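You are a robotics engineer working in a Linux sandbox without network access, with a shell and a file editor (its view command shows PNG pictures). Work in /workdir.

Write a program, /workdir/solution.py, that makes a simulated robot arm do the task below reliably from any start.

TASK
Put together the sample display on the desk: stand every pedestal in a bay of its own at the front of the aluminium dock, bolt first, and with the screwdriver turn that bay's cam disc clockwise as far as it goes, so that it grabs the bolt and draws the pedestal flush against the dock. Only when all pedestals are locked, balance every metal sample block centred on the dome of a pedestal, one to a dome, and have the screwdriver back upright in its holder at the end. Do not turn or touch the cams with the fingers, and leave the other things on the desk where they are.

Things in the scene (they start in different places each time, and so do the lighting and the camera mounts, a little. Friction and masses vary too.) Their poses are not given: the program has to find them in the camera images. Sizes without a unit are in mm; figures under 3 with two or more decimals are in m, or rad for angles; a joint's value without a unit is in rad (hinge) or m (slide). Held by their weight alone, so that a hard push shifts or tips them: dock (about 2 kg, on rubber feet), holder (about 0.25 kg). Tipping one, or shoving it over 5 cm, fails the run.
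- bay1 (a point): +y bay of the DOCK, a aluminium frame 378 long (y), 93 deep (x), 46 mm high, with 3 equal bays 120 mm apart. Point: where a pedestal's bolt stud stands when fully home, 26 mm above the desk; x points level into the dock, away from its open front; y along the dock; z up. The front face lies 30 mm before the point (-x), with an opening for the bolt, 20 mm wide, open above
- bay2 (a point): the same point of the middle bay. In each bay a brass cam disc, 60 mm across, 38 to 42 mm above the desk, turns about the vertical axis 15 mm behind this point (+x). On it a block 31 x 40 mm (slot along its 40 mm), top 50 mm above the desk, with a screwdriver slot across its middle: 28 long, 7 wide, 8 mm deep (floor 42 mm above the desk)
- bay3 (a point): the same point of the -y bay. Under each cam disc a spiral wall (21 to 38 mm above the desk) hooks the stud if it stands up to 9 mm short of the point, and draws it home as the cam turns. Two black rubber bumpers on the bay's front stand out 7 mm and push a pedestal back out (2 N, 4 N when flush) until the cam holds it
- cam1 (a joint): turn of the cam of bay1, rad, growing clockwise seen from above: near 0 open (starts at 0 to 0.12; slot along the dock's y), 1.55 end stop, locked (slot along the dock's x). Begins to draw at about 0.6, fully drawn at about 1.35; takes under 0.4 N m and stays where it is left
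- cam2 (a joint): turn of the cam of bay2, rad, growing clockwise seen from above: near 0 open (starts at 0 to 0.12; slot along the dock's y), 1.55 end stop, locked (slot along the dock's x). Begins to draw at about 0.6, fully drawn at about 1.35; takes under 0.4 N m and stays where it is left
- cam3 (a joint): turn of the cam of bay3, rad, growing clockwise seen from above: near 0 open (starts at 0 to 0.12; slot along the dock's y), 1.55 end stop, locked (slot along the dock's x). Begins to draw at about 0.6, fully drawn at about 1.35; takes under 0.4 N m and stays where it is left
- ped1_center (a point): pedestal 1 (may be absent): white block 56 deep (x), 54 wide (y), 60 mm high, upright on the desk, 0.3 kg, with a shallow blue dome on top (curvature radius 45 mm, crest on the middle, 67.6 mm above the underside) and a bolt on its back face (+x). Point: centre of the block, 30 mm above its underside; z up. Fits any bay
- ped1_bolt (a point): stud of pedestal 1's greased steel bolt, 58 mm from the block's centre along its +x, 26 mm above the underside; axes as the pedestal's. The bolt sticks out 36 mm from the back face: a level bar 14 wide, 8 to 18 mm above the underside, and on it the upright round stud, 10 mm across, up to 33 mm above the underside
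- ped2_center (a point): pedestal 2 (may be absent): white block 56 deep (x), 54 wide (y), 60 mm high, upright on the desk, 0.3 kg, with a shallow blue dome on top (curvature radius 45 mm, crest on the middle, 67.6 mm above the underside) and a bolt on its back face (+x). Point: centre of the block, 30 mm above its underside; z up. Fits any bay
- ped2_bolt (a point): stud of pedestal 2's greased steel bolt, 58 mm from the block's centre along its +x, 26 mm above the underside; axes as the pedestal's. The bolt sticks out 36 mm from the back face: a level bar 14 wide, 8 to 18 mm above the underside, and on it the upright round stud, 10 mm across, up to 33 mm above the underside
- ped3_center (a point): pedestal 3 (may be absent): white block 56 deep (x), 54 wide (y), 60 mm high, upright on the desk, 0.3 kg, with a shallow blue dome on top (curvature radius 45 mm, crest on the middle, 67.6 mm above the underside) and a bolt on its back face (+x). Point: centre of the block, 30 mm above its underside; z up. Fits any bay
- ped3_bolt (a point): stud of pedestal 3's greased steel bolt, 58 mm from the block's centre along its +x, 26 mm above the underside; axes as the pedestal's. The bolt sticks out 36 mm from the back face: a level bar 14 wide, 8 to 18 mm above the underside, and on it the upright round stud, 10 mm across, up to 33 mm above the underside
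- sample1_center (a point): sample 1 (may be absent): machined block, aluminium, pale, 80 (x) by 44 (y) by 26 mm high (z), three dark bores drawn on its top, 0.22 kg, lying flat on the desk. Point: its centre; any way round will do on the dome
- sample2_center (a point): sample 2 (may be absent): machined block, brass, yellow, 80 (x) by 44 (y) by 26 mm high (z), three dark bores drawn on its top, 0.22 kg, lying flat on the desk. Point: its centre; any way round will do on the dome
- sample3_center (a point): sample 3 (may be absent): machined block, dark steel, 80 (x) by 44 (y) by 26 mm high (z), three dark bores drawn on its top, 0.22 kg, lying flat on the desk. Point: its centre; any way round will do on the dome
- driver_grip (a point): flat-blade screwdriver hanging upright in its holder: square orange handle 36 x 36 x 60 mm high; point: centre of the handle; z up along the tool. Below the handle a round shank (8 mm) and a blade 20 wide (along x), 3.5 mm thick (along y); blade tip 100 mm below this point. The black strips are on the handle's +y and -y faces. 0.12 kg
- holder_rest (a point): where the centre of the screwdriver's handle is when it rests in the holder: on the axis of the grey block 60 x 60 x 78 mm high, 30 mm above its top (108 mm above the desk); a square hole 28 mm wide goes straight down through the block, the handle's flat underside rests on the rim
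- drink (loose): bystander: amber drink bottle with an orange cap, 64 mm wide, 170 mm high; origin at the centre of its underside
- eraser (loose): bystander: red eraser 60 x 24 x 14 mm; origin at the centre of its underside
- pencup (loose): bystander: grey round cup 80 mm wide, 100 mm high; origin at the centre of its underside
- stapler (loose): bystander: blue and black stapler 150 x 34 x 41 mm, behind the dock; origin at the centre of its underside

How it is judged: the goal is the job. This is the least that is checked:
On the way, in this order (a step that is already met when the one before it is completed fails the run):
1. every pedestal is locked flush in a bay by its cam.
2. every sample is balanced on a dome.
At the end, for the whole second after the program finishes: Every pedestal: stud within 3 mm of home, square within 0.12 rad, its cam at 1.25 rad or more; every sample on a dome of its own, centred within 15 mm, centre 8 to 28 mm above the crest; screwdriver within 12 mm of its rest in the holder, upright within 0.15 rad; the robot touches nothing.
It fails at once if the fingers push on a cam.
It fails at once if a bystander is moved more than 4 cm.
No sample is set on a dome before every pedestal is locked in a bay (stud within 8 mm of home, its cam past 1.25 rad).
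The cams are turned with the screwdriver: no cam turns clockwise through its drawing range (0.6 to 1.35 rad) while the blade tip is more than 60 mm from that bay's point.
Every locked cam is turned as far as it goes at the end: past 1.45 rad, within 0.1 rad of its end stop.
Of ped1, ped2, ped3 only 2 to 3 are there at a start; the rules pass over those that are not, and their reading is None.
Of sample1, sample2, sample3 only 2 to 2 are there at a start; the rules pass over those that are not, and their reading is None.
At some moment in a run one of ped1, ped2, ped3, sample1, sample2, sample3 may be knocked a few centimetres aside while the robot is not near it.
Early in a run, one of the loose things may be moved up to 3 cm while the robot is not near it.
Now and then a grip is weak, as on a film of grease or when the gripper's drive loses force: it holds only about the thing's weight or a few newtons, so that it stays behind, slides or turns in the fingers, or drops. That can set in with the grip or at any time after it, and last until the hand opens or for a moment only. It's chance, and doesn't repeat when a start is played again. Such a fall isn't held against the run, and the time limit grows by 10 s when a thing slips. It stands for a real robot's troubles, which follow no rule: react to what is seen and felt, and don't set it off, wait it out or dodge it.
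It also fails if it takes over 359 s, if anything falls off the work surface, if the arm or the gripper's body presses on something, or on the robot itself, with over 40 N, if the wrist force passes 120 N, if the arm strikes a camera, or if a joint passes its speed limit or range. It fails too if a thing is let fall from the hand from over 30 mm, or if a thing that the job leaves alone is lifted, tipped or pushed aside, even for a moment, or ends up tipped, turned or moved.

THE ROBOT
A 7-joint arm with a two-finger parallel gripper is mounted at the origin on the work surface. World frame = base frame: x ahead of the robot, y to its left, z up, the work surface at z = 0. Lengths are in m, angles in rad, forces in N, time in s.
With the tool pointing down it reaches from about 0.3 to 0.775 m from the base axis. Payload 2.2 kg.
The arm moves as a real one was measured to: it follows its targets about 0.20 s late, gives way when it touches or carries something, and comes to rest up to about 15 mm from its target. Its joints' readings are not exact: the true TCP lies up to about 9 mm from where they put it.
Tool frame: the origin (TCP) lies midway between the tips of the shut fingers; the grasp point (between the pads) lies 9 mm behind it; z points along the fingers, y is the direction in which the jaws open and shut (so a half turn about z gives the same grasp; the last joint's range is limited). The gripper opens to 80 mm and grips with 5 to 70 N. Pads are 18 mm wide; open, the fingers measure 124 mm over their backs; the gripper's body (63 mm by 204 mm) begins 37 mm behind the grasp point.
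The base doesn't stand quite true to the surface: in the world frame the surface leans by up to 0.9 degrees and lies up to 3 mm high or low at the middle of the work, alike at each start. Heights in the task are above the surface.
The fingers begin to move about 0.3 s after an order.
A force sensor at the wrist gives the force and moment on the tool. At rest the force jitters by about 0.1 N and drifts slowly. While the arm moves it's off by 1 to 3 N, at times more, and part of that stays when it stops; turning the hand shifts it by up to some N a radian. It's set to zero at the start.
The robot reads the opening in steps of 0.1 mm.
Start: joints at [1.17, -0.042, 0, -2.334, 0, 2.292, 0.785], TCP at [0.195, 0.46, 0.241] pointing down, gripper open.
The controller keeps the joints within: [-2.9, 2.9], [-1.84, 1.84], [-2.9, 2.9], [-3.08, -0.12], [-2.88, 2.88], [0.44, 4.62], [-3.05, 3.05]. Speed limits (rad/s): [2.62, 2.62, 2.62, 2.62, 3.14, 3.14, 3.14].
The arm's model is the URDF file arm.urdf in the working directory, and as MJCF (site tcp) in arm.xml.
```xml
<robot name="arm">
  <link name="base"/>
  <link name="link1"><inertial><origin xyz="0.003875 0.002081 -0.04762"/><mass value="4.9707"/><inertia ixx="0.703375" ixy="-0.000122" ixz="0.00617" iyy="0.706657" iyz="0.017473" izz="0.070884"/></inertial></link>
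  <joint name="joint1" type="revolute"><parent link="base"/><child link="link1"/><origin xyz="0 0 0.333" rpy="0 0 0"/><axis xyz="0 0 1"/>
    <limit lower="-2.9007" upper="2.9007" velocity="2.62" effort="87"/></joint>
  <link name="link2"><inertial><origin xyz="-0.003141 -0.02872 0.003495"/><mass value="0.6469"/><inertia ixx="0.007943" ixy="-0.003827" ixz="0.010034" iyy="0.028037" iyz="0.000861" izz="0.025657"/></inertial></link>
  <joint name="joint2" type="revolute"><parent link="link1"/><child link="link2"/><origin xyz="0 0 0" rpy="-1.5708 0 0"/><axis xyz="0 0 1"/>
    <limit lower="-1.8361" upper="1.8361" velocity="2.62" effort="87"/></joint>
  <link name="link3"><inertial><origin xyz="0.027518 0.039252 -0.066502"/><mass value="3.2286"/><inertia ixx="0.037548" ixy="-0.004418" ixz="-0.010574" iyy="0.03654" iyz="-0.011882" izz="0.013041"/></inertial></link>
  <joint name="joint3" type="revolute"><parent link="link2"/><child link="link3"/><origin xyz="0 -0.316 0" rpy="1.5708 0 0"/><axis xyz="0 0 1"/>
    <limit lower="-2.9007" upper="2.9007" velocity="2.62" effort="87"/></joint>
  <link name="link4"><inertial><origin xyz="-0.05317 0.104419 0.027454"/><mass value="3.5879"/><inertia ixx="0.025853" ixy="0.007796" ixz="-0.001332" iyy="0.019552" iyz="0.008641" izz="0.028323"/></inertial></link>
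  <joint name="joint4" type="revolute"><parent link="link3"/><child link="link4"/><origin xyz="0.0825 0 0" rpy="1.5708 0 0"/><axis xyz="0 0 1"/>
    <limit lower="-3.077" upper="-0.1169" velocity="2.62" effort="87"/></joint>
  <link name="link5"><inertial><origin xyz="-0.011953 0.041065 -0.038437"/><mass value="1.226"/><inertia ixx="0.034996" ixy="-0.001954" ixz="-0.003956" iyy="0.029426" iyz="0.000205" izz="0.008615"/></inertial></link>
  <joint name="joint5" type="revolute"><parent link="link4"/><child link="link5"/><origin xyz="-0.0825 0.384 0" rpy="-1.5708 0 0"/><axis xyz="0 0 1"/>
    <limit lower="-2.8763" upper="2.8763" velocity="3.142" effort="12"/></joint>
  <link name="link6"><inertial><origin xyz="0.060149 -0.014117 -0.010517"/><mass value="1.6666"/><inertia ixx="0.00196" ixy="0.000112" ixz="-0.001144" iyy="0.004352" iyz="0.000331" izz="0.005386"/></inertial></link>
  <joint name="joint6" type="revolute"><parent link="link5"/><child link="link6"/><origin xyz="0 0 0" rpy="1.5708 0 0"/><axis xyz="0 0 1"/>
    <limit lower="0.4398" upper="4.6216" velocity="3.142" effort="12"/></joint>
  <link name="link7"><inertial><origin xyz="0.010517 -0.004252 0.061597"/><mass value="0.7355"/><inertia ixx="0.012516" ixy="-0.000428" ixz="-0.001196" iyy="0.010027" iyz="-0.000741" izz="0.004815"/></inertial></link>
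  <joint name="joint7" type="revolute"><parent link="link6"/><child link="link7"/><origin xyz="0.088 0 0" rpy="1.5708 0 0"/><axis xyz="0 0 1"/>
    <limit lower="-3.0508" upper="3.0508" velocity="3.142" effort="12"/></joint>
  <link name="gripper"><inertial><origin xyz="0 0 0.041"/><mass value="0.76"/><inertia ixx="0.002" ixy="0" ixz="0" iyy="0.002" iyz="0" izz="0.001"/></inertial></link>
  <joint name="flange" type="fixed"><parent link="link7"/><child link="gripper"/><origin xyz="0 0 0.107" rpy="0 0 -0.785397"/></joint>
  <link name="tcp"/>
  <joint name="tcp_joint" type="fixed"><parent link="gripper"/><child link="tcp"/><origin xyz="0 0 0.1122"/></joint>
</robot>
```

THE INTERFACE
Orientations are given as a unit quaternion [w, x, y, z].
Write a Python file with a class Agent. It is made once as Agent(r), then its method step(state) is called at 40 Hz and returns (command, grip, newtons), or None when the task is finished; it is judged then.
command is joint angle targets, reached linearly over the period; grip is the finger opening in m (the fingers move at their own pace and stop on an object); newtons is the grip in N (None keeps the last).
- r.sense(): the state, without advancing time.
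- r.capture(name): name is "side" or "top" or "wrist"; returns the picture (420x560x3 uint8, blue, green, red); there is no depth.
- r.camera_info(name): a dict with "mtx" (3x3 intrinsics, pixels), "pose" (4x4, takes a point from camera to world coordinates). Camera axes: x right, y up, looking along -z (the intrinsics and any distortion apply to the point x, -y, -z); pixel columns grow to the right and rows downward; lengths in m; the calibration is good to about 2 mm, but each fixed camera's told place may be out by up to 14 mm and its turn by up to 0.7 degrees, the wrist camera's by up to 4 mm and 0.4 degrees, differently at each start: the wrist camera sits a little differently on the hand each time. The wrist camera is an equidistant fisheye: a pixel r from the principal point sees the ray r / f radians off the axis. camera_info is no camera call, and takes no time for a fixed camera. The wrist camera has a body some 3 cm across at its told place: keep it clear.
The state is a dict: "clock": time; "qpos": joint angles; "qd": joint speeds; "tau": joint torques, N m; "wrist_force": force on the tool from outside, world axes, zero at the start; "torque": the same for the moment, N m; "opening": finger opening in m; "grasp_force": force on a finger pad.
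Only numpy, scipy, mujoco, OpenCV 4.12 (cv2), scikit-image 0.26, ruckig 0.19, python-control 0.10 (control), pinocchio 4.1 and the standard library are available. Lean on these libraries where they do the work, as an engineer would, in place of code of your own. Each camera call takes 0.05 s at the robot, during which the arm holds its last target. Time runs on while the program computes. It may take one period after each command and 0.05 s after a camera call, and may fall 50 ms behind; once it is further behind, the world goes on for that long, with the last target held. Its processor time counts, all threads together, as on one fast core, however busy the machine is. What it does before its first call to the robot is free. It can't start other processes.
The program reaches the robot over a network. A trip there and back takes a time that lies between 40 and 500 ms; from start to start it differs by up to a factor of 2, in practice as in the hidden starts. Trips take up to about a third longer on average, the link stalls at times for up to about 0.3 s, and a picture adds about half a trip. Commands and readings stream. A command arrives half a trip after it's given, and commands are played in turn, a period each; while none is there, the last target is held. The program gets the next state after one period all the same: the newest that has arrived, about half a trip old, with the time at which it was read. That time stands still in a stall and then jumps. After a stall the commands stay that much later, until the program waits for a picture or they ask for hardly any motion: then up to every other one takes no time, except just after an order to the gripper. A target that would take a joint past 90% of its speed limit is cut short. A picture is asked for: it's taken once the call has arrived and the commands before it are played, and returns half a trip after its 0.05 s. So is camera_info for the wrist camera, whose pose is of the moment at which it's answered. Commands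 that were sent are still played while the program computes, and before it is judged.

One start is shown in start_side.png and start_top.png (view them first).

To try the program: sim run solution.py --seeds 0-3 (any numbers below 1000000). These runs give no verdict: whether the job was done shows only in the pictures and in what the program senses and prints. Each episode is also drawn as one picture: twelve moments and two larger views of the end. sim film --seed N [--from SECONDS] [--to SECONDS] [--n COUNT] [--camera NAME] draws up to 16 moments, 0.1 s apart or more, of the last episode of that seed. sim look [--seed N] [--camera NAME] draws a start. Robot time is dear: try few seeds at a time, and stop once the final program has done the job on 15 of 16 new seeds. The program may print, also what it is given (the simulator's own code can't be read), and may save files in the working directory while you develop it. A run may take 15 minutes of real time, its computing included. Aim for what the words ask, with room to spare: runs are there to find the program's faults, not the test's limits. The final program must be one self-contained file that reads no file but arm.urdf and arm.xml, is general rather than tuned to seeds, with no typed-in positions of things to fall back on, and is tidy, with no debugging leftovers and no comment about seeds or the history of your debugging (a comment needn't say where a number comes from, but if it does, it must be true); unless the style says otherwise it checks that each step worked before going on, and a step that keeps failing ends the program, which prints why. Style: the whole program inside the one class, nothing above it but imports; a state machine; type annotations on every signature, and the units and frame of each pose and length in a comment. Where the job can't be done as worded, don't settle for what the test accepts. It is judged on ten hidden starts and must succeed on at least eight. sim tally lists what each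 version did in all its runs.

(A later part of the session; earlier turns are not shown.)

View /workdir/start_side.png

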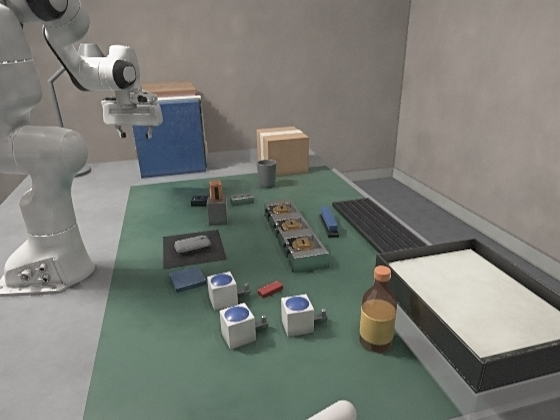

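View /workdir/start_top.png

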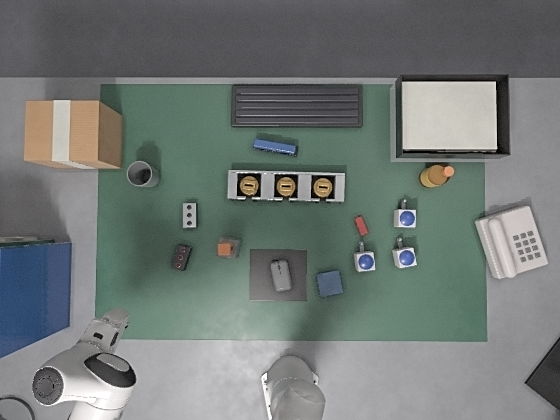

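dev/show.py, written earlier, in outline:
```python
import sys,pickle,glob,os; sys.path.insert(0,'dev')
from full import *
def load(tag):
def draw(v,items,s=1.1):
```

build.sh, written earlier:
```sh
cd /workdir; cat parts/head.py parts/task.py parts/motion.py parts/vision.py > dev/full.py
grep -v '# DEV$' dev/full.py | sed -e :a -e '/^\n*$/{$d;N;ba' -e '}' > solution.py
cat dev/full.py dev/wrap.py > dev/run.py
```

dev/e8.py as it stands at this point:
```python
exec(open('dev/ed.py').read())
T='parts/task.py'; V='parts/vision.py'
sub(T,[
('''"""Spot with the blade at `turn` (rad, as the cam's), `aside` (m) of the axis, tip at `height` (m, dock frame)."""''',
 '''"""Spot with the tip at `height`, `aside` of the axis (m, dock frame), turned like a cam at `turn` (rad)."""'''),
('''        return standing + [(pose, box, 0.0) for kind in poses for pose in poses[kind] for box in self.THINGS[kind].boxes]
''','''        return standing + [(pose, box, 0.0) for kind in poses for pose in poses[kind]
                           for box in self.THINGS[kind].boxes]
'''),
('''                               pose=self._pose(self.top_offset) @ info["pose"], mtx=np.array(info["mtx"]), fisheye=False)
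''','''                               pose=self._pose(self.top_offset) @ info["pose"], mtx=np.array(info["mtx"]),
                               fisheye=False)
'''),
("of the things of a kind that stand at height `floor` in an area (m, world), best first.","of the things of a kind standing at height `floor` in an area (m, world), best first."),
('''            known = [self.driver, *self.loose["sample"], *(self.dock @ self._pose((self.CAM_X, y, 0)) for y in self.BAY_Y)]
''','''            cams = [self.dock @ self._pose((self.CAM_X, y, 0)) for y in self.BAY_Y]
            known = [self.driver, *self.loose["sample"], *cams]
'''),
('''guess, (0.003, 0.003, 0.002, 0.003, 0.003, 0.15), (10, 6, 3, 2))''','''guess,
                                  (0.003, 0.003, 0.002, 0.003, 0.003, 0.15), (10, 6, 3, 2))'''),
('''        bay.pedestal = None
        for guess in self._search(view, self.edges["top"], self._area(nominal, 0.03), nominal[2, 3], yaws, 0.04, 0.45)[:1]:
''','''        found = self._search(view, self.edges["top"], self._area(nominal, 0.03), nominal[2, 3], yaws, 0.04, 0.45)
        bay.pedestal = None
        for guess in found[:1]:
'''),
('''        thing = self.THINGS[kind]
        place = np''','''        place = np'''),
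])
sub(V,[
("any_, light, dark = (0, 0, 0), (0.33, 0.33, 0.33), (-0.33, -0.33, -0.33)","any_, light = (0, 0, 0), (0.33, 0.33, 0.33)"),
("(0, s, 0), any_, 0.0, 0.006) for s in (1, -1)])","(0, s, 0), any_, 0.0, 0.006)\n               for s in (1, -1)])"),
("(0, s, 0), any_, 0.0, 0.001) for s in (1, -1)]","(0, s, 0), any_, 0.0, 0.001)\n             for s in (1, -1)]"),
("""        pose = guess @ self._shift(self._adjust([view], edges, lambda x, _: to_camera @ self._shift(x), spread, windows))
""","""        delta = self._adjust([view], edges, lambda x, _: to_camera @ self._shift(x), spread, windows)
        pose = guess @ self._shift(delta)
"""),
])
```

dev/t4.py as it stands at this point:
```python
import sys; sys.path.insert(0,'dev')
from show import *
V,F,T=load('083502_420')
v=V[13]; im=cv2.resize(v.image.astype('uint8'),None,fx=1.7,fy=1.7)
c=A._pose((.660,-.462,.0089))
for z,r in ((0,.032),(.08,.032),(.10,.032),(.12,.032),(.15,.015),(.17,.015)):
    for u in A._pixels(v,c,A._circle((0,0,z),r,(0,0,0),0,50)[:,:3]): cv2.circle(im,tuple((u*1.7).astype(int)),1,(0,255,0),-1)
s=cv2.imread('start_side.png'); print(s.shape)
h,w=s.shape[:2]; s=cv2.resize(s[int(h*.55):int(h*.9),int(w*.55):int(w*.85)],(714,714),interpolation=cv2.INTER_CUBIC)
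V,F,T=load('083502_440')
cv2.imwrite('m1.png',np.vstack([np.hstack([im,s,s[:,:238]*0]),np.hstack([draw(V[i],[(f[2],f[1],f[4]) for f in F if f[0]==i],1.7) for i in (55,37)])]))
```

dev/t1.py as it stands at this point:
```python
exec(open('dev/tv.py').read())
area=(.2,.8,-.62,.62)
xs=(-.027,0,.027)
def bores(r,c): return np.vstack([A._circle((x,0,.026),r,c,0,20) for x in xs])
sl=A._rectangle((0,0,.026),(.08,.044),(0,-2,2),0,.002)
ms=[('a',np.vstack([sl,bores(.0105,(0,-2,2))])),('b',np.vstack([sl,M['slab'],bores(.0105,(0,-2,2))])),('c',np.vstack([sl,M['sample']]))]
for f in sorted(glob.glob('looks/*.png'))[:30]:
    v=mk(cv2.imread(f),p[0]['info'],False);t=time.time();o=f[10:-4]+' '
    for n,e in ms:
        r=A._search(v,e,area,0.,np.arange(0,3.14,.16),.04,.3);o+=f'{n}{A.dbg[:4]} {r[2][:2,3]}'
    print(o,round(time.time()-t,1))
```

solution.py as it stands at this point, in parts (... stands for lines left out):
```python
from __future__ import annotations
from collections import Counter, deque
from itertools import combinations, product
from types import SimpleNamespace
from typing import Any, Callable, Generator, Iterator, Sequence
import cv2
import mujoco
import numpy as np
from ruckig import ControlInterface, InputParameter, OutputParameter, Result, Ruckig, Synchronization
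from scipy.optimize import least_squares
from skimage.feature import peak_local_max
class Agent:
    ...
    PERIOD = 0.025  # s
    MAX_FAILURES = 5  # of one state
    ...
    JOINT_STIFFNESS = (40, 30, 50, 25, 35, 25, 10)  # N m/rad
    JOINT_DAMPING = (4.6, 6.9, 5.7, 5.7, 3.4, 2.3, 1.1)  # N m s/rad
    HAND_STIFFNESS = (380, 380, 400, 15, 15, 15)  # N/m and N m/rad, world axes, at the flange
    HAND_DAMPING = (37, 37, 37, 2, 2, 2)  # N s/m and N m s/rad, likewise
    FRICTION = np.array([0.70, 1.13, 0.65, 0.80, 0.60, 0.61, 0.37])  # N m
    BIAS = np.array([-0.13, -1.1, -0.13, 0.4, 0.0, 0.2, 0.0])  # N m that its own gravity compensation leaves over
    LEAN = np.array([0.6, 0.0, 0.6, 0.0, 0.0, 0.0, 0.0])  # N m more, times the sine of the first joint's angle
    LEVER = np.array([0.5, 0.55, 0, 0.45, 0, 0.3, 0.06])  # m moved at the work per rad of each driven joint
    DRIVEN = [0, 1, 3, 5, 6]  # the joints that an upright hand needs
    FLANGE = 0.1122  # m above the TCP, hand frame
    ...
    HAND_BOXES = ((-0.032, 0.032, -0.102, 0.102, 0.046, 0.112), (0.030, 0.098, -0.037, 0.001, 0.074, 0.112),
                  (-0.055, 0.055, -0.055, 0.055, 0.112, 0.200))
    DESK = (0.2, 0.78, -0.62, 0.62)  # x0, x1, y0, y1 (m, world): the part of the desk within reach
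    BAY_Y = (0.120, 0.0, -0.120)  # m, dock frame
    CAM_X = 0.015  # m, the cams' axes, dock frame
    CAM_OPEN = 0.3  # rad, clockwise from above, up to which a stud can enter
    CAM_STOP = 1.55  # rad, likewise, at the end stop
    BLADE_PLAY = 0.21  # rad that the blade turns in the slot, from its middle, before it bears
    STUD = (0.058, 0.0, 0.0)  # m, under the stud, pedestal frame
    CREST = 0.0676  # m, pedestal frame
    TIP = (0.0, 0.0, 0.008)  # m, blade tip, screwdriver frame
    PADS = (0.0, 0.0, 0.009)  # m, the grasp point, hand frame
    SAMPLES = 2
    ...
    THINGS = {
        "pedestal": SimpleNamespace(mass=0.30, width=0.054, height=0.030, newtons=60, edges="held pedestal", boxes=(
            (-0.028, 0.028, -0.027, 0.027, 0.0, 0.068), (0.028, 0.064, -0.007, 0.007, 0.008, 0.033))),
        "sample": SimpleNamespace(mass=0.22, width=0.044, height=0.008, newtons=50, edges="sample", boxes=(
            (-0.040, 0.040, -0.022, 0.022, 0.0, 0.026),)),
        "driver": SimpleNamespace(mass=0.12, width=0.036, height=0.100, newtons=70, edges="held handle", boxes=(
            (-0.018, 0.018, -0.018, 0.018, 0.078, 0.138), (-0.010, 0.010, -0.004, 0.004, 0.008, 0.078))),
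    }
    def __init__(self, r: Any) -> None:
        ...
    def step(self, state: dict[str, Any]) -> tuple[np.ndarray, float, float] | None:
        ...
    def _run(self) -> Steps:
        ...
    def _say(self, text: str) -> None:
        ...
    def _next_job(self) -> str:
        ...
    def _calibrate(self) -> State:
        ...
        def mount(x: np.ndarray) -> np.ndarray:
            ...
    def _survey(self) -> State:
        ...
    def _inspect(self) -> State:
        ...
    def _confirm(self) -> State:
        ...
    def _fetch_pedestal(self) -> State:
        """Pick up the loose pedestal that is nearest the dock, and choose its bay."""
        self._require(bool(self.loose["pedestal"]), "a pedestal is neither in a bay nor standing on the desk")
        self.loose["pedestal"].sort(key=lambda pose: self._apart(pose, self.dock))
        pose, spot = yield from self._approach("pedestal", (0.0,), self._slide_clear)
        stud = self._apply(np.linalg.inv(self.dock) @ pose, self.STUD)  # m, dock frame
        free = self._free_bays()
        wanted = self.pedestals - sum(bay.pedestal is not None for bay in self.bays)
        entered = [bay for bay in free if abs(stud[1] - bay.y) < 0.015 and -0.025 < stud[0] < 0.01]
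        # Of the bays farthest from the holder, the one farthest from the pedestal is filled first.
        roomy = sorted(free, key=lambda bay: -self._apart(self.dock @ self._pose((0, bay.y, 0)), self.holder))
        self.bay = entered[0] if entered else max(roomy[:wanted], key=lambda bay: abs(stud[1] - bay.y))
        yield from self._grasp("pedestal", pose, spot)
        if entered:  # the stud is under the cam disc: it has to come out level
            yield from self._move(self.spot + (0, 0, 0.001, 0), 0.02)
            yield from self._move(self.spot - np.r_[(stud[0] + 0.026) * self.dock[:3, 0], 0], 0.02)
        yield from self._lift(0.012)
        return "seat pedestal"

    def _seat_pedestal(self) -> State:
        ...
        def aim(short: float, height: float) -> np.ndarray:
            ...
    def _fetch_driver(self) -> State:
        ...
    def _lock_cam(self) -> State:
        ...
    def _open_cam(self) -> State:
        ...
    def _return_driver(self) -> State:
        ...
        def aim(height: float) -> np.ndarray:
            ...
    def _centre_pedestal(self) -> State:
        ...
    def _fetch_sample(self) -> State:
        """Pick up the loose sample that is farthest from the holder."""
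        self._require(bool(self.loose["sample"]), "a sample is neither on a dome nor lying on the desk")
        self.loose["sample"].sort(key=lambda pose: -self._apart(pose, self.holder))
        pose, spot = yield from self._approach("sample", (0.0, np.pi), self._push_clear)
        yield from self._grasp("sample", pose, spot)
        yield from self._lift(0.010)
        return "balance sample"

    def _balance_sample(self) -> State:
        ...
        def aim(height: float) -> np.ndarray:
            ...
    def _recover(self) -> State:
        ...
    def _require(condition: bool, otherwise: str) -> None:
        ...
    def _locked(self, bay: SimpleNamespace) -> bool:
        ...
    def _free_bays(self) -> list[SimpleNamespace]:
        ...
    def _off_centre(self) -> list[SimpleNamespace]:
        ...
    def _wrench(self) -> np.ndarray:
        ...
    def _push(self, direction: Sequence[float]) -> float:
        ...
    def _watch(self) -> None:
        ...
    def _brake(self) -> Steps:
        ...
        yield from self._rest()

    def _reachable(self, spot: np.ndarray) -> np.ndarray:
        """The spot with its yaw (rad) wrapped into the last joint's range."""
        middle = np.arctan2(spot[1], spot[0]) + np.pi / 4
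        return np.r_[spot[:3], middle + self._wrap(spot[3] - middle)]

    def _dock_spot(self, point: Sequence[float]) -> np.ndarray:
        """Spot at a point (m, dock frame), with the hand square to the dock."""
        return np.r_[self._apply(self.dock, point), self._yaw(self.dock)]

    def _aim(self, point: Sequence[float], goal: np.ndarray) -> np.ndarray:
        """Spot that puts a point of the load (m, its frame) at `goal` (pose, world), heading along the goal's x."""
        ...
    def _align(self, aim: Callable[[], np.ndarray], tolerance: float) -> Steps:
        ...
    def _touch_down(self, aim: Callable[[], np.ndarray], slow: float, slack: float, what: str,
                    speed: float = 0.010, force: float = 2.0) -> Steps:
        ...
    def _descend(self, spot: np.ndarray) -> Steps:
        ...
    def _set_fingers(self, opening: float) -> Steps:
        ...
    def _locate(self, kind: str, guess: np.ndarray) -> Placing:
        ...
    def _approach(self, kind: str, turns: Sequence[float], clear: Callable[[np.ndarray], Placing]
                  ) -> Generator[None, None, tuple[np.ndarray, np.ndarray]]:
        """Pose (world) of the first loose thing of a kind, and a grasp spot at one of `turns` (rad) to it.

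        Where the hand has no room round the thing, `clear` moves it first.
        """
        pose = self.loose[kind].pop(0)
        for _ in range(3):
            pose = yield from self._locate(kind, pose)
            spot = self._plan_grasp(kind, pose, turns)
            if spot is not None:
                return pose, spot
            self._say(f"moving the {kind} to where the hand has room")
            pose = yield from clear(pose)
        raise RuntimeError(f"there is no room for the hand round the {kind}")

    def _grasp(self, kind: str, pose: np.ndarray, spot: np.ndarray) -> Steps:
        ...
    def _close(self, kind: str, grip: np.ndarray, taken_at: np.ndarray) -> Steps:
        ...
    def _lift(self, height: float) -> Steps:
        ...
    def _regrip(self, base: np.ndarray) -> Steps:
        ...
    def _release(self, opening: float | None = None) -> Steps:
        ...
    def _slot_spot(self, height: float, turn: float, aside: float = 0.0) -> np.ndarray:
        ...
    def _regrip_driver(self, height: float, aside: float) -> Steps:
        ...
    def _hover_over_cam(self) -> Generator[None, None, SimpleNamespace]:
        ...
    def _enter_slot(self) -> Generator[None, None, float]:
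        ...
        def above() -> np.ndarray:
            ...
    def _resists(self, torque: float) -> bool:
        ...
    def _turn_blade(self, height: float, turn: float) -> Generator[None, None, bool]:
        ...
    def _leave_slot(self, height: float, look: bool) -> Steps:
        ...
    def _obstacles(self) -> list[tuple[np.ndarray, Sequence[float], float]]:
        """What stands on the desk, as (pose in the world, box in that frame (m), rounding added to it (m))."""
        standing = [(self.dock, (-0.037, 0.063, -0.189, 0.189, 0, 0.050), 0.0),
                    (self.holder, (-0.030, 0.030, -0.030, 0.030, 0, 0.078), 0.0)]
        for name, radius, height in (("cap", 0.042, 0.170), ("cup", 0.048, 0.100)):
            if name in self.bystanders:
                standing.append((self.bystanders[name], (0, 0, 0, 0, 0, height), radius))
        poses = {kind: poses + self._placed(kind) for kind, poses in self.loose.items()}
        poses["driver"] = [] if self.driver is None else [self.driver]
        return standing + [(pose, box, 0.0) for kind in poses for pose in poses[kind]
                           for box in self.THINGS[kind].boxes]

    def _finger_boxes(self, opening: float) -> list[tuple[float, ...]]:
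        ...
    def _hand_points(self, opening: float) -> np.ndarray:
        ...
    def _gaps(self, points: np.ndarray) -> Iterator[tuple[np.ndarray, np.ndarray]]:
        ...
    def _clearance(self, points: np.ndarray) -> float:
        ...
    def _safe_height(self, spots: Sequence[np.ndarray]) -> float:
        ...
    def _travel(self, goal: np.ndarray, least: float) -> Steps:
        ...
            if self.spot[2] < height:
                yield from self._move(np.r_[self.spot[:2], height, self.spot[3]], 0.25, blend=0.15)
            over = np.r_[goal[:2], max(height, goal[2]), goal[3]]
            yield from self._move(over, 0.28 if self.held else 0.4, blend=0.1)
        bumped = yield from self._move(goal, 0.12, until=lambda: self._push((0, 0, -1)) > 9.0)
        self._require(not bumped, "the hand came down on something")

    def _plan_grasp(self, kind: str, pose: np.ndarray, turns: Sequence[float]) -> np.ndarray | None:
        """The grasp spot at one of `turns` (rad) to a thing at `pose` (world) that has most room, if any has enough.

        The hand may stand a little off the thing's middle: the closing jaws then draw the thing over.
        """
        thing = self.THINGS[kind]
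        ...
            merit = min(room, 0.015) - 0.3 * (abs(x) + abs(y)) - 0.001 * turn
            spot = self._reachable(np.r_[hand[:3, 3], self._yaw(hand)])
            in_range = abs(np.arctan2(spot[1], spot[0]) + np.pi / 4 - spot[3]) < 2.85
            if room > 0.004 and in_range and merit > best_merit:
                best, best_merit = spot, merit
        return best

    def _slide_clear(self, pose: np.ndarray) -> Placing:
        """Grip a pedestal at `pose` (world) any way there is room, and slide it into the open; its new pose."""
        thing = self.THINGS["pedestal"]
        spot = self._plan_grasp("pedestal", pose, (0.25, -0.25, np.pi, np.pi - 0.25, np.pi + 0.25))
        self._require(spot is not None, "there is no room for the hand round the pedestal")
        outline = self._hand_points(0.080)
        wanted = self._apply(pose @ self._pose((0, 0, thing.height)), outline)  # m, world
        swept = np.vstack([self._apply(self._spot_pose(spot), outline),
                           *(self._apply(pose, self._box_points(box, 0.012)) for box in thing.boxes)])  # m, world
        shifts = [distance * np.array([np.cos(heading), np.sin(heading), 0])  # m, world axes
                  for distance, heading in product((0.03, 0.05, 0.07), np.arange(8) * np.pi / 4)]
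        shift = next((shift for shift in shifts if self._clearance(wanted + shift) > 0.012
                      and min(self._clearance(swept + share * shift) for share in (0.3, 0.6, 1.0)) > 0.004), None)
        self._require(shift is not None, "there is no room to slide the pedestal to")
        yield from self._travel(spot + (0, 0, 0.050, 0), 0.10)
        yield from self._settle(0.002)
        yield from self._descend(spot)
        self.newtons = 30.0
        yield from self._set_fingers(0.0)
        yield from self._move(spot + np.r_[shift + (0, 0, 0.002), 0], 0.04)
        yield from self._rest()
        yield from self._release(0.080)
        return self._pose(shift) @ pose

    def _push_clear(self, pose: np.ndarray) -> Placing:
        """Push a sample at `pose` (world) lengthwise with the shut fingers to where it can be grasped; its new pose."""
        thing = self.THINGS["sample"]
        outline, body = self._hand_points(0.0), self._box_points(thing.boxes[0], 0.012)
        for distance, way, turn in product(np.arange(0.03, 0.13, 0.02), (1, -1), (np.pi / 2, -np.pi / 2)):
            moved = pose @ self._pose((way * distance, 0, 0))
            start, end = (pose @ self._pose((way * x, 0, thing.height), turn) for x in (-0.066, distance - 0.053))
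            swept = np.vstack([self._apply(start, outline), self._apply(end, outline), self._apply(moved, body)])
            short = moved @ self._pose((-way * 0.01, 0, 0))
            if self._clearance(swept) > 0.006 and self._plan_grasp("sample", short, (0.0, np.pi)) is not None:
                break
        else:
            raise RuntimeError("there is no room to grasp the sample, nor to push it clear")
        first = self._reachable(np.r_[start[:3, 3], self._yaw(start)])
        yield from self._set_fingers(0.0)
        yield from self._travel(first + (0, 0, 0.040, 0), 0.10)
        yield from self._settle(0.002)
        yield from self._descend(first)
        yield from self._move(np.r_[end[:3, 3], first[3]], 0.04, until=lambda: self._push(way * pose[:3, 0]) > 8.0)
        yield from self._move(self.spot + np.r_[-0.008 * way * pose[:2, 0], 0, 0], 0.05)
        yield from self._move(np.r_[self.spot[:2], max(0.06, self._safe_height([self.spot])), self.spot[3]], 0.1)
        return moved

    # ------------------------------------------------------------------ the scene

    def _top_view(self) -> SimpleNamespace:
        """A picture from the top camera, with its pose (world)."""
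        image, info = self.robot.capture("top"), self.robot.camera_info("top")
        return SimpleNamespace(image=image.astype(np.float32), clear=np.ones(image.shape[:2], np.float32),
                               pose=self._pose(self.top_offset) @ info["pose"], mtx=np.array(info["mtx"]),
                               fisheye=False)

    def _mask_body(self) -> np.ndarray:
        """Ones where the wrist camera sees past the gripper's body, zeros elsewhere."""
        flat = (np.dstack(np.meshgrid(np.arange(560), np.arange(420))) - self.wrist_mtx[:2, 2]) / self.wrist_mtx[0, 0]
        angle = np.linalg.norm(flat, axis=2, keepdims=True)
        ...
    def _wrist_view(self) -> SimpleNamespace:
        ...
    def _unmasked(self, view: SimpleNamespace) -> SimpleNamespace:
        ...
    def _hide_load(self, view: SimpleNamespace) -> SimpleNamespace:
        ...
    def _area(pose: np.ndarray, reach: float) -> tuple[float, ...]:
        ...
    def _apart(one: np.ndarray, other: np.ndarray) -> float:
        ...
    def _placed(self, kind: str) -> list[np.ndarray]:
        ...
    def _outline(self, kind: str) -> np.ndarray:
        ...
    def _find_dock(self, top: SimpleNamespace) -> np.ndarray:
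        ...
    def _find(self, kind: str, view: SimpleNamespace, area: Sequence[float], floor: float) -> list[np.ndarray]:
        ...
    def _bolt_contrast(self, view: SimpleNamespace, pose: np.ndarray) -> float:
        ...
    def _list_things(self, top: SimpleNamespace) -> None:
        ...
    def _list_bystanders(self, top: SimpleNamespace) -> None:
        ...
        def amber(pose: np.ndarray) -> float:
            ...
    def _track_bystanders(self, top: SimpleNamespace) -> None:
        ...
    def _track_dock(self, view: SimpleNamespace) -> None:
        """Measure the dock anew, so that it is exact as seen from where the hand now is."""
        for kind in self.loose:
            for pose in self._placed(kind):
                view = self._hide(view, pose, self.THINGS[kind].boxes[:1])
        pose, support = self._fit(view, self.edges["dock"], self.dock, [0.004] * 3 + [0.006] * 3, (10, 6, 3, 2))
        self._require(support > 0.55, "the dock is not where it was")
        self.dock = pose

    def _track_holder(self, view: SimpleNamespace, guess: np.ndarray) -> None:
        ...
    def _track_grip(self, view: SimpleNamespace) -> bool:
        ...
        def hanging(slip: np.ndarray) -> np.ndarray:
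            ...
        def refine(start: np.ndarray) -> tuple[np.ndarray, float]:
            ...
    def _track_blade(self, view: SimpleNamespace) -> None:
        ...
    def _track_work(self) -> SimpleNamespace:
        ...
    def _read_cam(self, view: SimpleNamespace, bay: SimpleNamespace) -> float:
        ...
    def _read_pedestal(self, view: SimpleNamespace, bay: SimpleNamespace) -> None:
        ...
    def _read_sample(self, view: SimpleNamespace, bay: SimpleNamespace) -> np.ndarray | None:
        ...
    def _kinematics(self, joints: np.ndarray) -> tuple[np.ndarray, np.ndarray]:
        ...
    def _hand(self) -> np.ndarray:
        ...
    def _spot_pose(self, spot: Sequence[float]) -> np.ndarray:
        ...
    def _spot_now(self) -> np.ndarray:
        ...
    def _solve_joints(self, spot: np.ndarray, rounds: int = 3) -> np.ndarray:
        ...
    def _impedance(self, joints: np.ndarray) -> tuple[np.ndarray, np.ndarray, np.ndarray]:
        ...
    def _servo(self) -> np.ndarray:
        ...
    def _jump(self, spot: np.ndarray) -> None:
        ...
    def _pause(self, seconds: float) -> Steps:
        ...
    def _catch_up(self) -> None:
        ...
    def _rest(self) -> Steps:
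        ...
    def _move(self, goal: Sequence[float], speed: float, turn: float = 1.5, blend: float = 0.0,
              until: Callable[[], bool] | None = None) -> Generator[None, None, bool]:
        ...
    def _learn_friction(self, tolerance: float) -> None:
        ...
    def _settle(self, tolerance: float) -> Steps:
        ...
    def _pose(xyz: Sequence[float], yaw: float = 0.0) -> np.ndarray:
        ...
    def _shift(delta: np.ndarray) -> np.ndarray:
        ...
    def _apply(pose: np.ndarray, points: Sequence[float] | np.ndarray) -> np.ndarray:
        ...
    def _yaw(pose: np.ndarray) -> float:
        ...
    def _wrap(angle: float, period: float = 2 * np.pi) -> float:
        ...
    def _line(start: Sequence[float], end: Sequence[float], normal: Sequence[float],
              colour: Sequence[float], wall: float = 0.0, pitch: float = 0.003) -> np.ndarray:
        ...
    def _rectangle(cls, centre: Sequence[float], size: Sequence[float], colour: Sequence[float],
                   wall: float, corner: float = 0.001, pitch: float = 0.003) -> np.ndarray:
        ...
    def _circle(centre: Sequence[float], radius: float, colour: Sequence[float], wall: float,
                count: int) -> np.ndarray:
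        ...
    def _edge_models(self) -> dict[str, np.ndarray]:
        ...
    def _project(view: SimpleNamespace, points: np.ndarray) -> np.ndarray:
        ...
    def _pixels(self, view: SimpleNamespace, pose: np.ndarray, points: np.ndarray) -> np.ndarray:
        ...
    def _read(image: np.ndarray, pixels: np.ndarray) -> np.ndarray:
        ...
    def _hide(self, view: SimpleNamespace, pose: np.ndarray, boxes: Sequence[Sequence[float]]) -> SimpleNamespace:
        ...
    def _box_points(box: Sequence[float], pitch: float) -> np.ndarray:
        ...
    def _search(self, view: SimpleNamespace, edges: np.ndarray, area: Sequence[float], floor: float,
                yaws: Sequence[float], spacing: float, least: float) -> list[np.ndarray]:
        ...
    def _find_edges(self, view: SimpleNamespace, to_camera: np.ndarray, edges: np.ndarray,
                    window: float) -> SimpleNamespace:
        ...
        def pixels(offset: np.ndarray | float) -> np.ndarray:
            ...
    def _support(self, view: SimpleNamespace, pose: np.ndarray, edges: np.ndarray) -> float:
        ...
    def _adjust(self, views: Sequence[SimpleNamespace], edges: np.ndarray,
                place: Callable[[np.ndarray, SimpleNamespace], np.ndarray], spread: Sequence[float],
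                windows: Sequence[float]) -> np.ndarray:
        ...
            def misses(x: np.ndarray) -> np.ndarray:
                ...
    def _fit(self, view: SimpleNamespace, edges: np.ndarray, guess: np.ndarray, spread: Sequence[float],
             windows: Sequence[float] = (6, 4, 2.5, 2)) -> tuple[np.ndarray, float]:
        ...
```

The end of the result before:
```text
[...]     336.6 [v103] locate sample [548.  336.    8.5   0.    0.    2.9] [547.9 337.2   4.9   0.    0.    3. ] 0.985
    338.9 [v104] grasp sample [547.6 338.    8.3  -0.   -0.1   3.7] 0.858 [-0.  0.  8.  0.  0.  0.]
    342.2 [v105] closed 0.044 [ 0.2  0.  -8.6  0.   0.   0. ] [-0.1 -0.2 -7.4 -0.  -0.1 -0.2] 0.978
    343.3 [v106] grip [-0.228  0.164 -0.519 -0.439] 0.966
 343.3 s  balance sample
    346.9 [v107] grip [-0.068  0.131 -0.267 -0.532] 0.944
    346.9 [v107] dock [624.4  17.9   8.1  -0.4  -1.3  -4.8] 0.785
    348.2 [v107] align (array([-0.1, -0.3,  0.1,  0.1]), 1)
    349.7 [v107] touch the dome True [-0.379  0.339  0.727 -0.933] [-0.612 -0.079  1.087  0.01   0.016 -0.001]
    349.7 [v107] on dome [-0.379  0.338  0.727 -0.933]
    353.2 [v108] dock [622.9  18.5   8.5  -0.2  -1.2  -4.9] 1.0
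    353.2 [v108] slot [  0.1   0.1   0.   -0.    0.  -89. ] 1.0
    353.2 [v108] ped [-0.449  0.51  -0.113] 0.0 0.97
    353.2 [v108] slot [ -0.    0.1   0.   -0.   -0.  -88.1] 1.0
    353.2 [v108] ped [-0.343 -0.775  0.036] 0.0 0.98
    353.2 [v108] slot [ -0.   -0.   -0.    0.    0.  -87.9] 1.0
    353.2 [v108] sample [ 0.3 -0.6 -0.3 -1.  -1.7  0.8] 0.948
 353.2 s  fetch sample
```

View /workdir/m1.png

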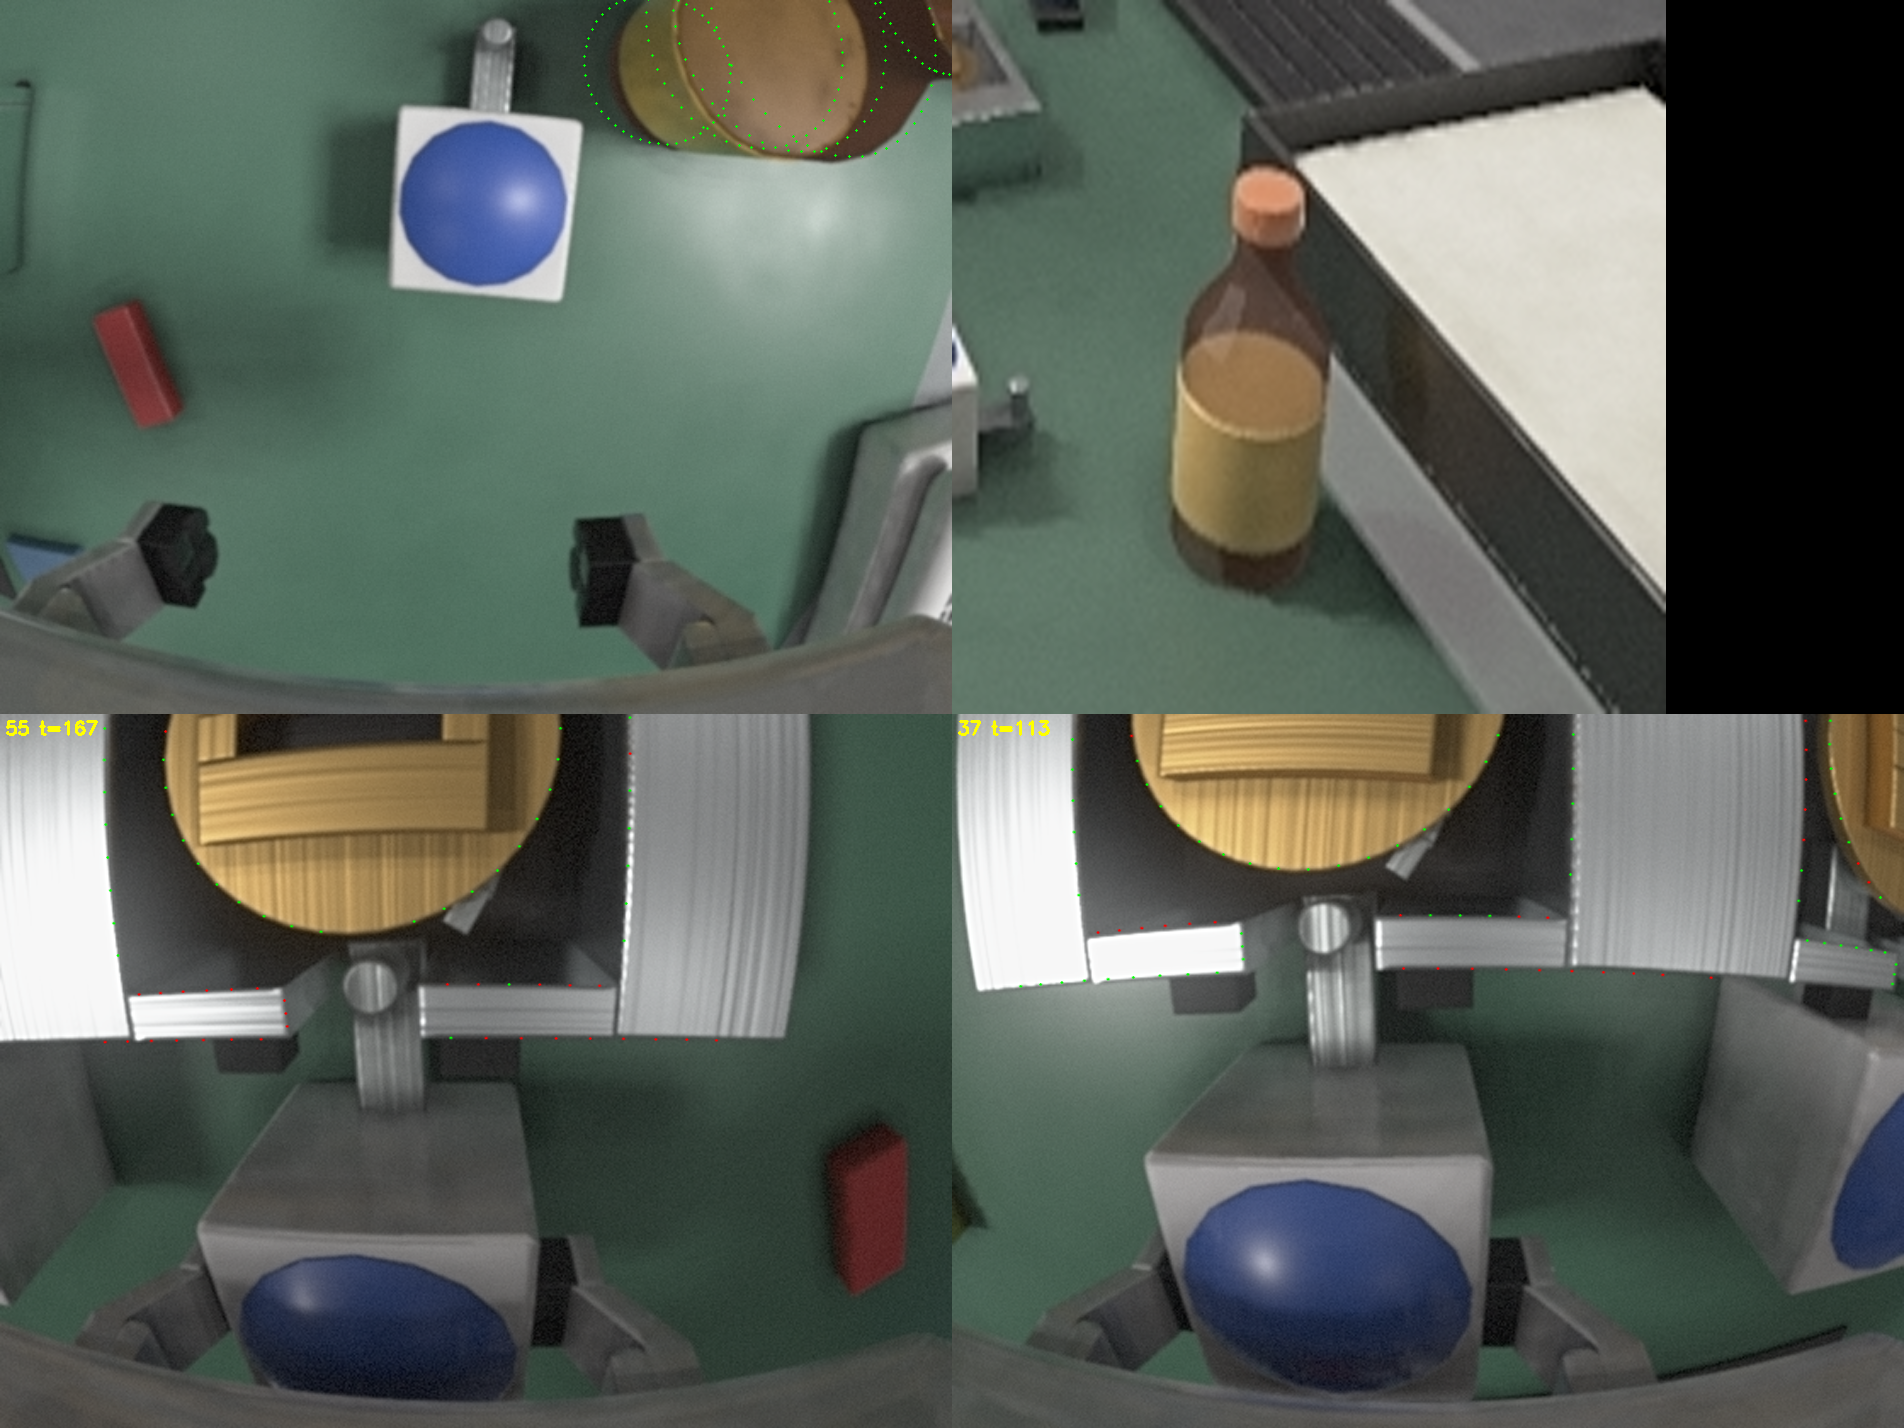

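```bash
cd /workdir; cat > dev/e10.py <<'EOF'
exec(open('dev/ed.py').read())
T='parts/task.py'
swap(T,'_plan_grasp','''
    def _plan_grasp(self, kind: str, pose: np.ndarray, turns: Sequence[float], rise: float = 0.0) -> np.ndarray | None:
        """The grasp spot at one of `turns` (rad) to a thing at `pose` (world) that has most room, if any has enough.

        The hand may stand a little off the thing's middle: the closing jaws then draw the thing over.
        It stands `rise` (m) higher than usual.
        """
        thing = self.THINGS[kind]
        outline = self._hand_points(0.080)
        best, best_merit = None, -np.inf
        for turn, x, share in product(turns, (0.0, 0.009, -0.009), np.linspace(-1, 1, 5)):
            skew = self._wrap(turn, np.pi / 2)  # rad off square to the faces
            y = share * ((0.080 - thing.width) / 2 - 0.004 - 0.02 * abs(skew))  # m, as x along the faces
            hand = pose @ self._pose((0, 0, thing.height + rise), turn - skew) @ self._pose((x, y, 0), skew)
            spot = self._hand_spot(hand)
            if spot is not None:
                room = self._clearance(self._apply(hand, outline))
                merit = min(room, 0.015) - 0.3 * (abs(x) + abs(y)) - 0.01 * abs(skew) - 0.001 * abs(turn)
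                if room > 0.004 and merit > best_merit:
                    best, best_merit = spot, merit
        return best
''')
swap(T,'_slide_clear','''
    def _slide_clear(self, pose: np.ndarray) -> Placing:
        """Grip a pedestal at `pose` (world) any way there is room, and slide it into the open; its new pose."""
        thing = self.THINGS["pedestal"]
        turns = [quarter * np.pi / 2 + skew for quarter, skew in product((0, 1, -1, 2), (0.0, 0.35, -0.35))]
        spot = self._plan_grasp("pedestal", pose, turns, 0.012)  # high enough for a finger to clear the stud
        self._require(spot is not None, "there is no room for the hand round the pedestal")
        outline = self._hand_points(0.080)
        wanted = self._apply(pose @ self._pose((0, 0, thing.height)), outline)  # m, world
        hand = self._apply(self._spot_pose(spot), outline)  # m, world
        body = self._apply(pose, np.vstack([self._box_points(box, 0.012) for box in thing.boxes]))  # m, world
        shifts = [distance * np.array([np.cos(heading), np.sin(heading), 0])  # m, world axes
                  for distance, heading in product((0.03, 0.05, 0.07, 0.10), np.arange(12) * np.pi / 6)]
        shift = next((shift for shift in shifts
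                      if self._clearance(wanted + shift) > 0.012 and self._passes(hand, body, shift)), None)
        self._require(shift is not None, "there is no room to slide the pedestal to")
        self.log("slide", shift, spot, self.show(pose))  # DEV
        yield from self._travel(spot + (0, 0, 0.040, 0), 0.10)
        yield from self._settle(0.002)
        yield from self._descend(spot)
        self.newtons = 30.0
        yield from self._set_fingers(0.0)
        yield from self._move(spot + np.r_[shift + (0, 0, 0.002), 0], 0.04)
        yield from self._rest()
        yield from self._release(0.080)
        return self._pose(shift) @ pose

    def _passes(self, hand: np.ndarray, body: np.ndarray, shift: np.ndarray) -> bool:
        """Whether points (m, world) on the hand and on the thing it moves stay clear along a shift (m, world axes)."""
        least = min(0.004, self._clearance(body) - 0.001)  # m
        return all(self._clearance(hand + share * shift) > 0.004 and self._clearance(body + share * shift) > least
                   for share in np.linspace(0, 1, 6))

    def _plan_push(self, pose: np.ndarray) -> tuple[np.ndarray, np.ndarray, float]:
        """How the shut fingers can push a sample at `pose` (world) to where it can be grasped.

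        Gives the spot to start from, 12 mm off the middle of a face, the direction (world) and the distance (m).
        """
        thing = self.THINGS["sample"]
        outline, body = self._hand_points(0.0), self._apply(pose, self._box_points(thing.boxes[0], 0.012))
        for distance, quarter in product(np.arange(0.03, 0.14, 0.02), (0, 2, 1, 3)):
            facing = pose @ self._pose((0, 0, thing.height), quarter * np.pi / 2)  # x along the push
            way = facing[:3, 0]
            for turn in np.array([2, -2, 0, 4, 1, -1, 3, -3]) * np.pi / 4:
                fingers = 0.009 * abs(np.cos(turn)) + 0.013 * abs(np.sin(turn))  # m that they reach ahead
                start = facing @ self._pose((-(0.022 if quarter % 2 else 0.040) - fingers - 0.012, 0, 0), turn)
                spot, hand = self._hand_spot(start), self._apply(start, outline)
                if spot is None or self._clearance(hand) < 0.004:
                    continue
                if self._passes(hand + 0.012 * way, body, distance * way):
                    if self._plan_grasp("sample", self._pose((distance - 0.01) * way) @ pose, (0.0, np.pi)) is None:
                        break
                    return spot, way, distance
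        raise RuntimeError("there is no room to grasp the sample, nor to push it clear")
''')
swap(T,'_push_clear','''
    def _push_clear(self, pose: np.ndarray) -> Placing:
        """Push a sample at `pose` (world) with the shut fingers to where it can be grasped; its new pose."""
        start, way, distance = self._plan_push(pose)
        self.log("push", distance, way, start)  # DEV
        yield from self._set_fingers(0.0)
        yield from self._travel(start + (0, 0, 0.040, 0), 0.10)
        yield from self._settle(0.002)
        yield from self._descend(start)
        yield from self._move(start + np.r_[(distance + 0.012) * way, 0], 0.04, until=lambda: self._push(way) > 8.0)
        yield from self._move(self.spot - np.r_[0.008 * way, 0], 0.05)
        yield from self._move(np.r_[self.spot[:2], max(0.06, self._safe_height([self.spot])), self.spot[3]], 0.1)
        return self._pose(distance * way) @ pose
''')
sub(T,[
('''    def _dock_spot(''','''    def _hand_spot(self, hand: np.ndarray) -> np.ndarray | None:
        """The spot of an upright hand pose (world), or None if that is at the end of the last joint's range."""
        spot = self._reachable(np.r_[hand[:3, 3], self._yaw(hand)])
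        return spot if abs(np.arctan2(spot[1], spot[0]) + np.pi / 4 - spot[3]) < 2.85 else None

    def _dock_spot('''),
('(("cap", 0.042, 0.170), ("cup", 0.048, 0.100))','(("cap", 0.042, 0.135), ("cap", 0.028, 0.170), ("cup", 0.048, 0.100))'),
('support > 0.55, "the dock is not where it was"','support > 0.35, "the dock is not where it was"'),
('''        pose = self.loose[kind].pop(0)
        for _ in range(3):
''','''        pose = self.loose[kind].pop(0)
        for _ in range(4):
'''),
])
EOF
python dev/e10.py && sh build.sh && awk 'length>120{print FILENAME":"FNR": "$0}' solution.py; python -m pyflakes solution.py
cat > dev/mc.py <<'EOF'
import sys,time; sys.path.insert(0,'dev')
from show import *
L=[]
A.log=lambda *a:None; A.show=lambda *a:''
np.set_printoptions(precision=2,suppress=True,linewidth=200)
V,F,T=load('083502_420')
def stop(*a): raise StopAsyncIteration
A._travel=stop; A._set_fingers=stop
rng=np.random.default_rng(0); C=Counter(); tm=[]
for f in sorted(glob.glob('looks/*.png')):
    v=SimpleNamespace(**vars(V[0]));v.image=cv2.imread(f).astype('f')
    A.dock=A._find_dock(v); A.pedestals=0; A.loose={}; A.bystanders={}; A.held=None
    A.bays=[SimpleNamespace(y=y,cam=0,pedestal=None,sample=None) for y in A.BAY_Y]
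    A._list_things(v); base={k:list(p) for k,p in A.loose.items()}
    for trial in range(7):
      for K in ('pedestal','sample','seated'):
        A.loose={k:list(p) for k,p in base.items()}
        for b in A.bays: b.pedestal=None
        kind='sample' if K=='sample' else 'pedestal'
        if K!='pedestal':
            for b in A.bays[3-A.pedestals:]: b.pedestal=A._pose((-.06,b.y,0))
            A.loose['pedestal']=[]
        if trial:
          ok=False
          for _ in range(30):
            if K=='seated': b=A.bays[rng.integers(3-A.pedestals,3)]; keep=b.pedestal; p=A.dock@keep; b.pedestal=None
            else: i=rng.integers(len(A.loose[kind])); p=A.loose[kind].pop(i)
            h=rng.uniform(0,6.28); q=A._pose((.07*np.cos(h),.07*np.sin(h),0))@p@A._pose((0,0,0),rng.uniform(-.4,.4))
            ok=A._clearance(A._apply(q,np.vstack([A._box_points(x,.012) for x in A.THINGS[kind].boxes])))>.002
            if ok: A.loose[kind].append(q); break
            if K=='seated': b.pedestal=keep
            else: A.loose[kind].append(p)
        elif K=='seated': continue
        turns,clear=((0,),A._slide_clear) if kind=='pedestal' else ((0,np.pi),A._push_clear)
        A.loose[kind].sort(key=lambda p:A._apart(p,A.dock) if kind=='pedestal' else -A._apart(p,A.holder))
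        res='ok'
        while A.loose[kind]:
            if len(sys.argv)>1:
                n=len(A.loose[kind])
                for i in range(n):
                    p=A.loose[kind].pop(0); g=A._plan_grasp(kind,p,turns)
                    if g is not None: A.loose[kind].insert(0,p); break
                    A.loose[kind].append(p)
            p=A.loose[kind].pop(0); g=A._plan_grasp(kind,p,turns)
            if g is None:
                t=time.time()
                try: next(clear(p))
                except StopAsyncIteration: res='moved' if res=='ok' else res
                except RuntimeError as e: res=str(e)
                tm.append(time.time()-t)
        C[K,trial>0,res]+=1
for k in sorted(C): print(k,C[k])
print(np.percentile(tm,[50,90,100]))
EOF
python dev/mc.py & python dev/mc.py 1 > b.txt; wait; echo; cat b.txt
```

```text
('pedestal', False, 'moved') 9
('pedestal', False, 'ok') 39
('pedestal', True, 'moved') 64
('pedestal', True, 'ok') 223
('pedestal', True, 'there is no room for the hand round the pedestal') 1
('sample', False, 'moved') 5
('sample', False, 'ok') 43
('sample', True, 'moved') 57
('sample', True, 'ok') 206
('sample', True, 'there is no room to grasp the sample, nor to push it clear') 25
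('seated', True, 'moved') 13
('seated', True, 'ok') 274
('seated', True, 'there is no room to slide the pedestal to') 1
[0.15 0.3  0.67]

('pedestal', False, 'moved') 9
('pedestal', False, 'ok') 39
('pedestal', True, 'moved') 63
('pedestal', True, 'ok') 224
('pedestal', True, 'there is no room for the hand round the pedestal') 1
('sample', False, 'moved') 5
('sample', False, 'ok') 43
('sample', True, 'moved') 55
('sample', True, 'ok') 209
('sample', True, 'there is no room to grasp the sample, nor to push it clear') 24
('seated', True, 'moved') 13
('seated', True, 'ok') 274
('seated', True, 'there is no room to slide the pedestal to') 1
[0.13 0.3  0.55]
```

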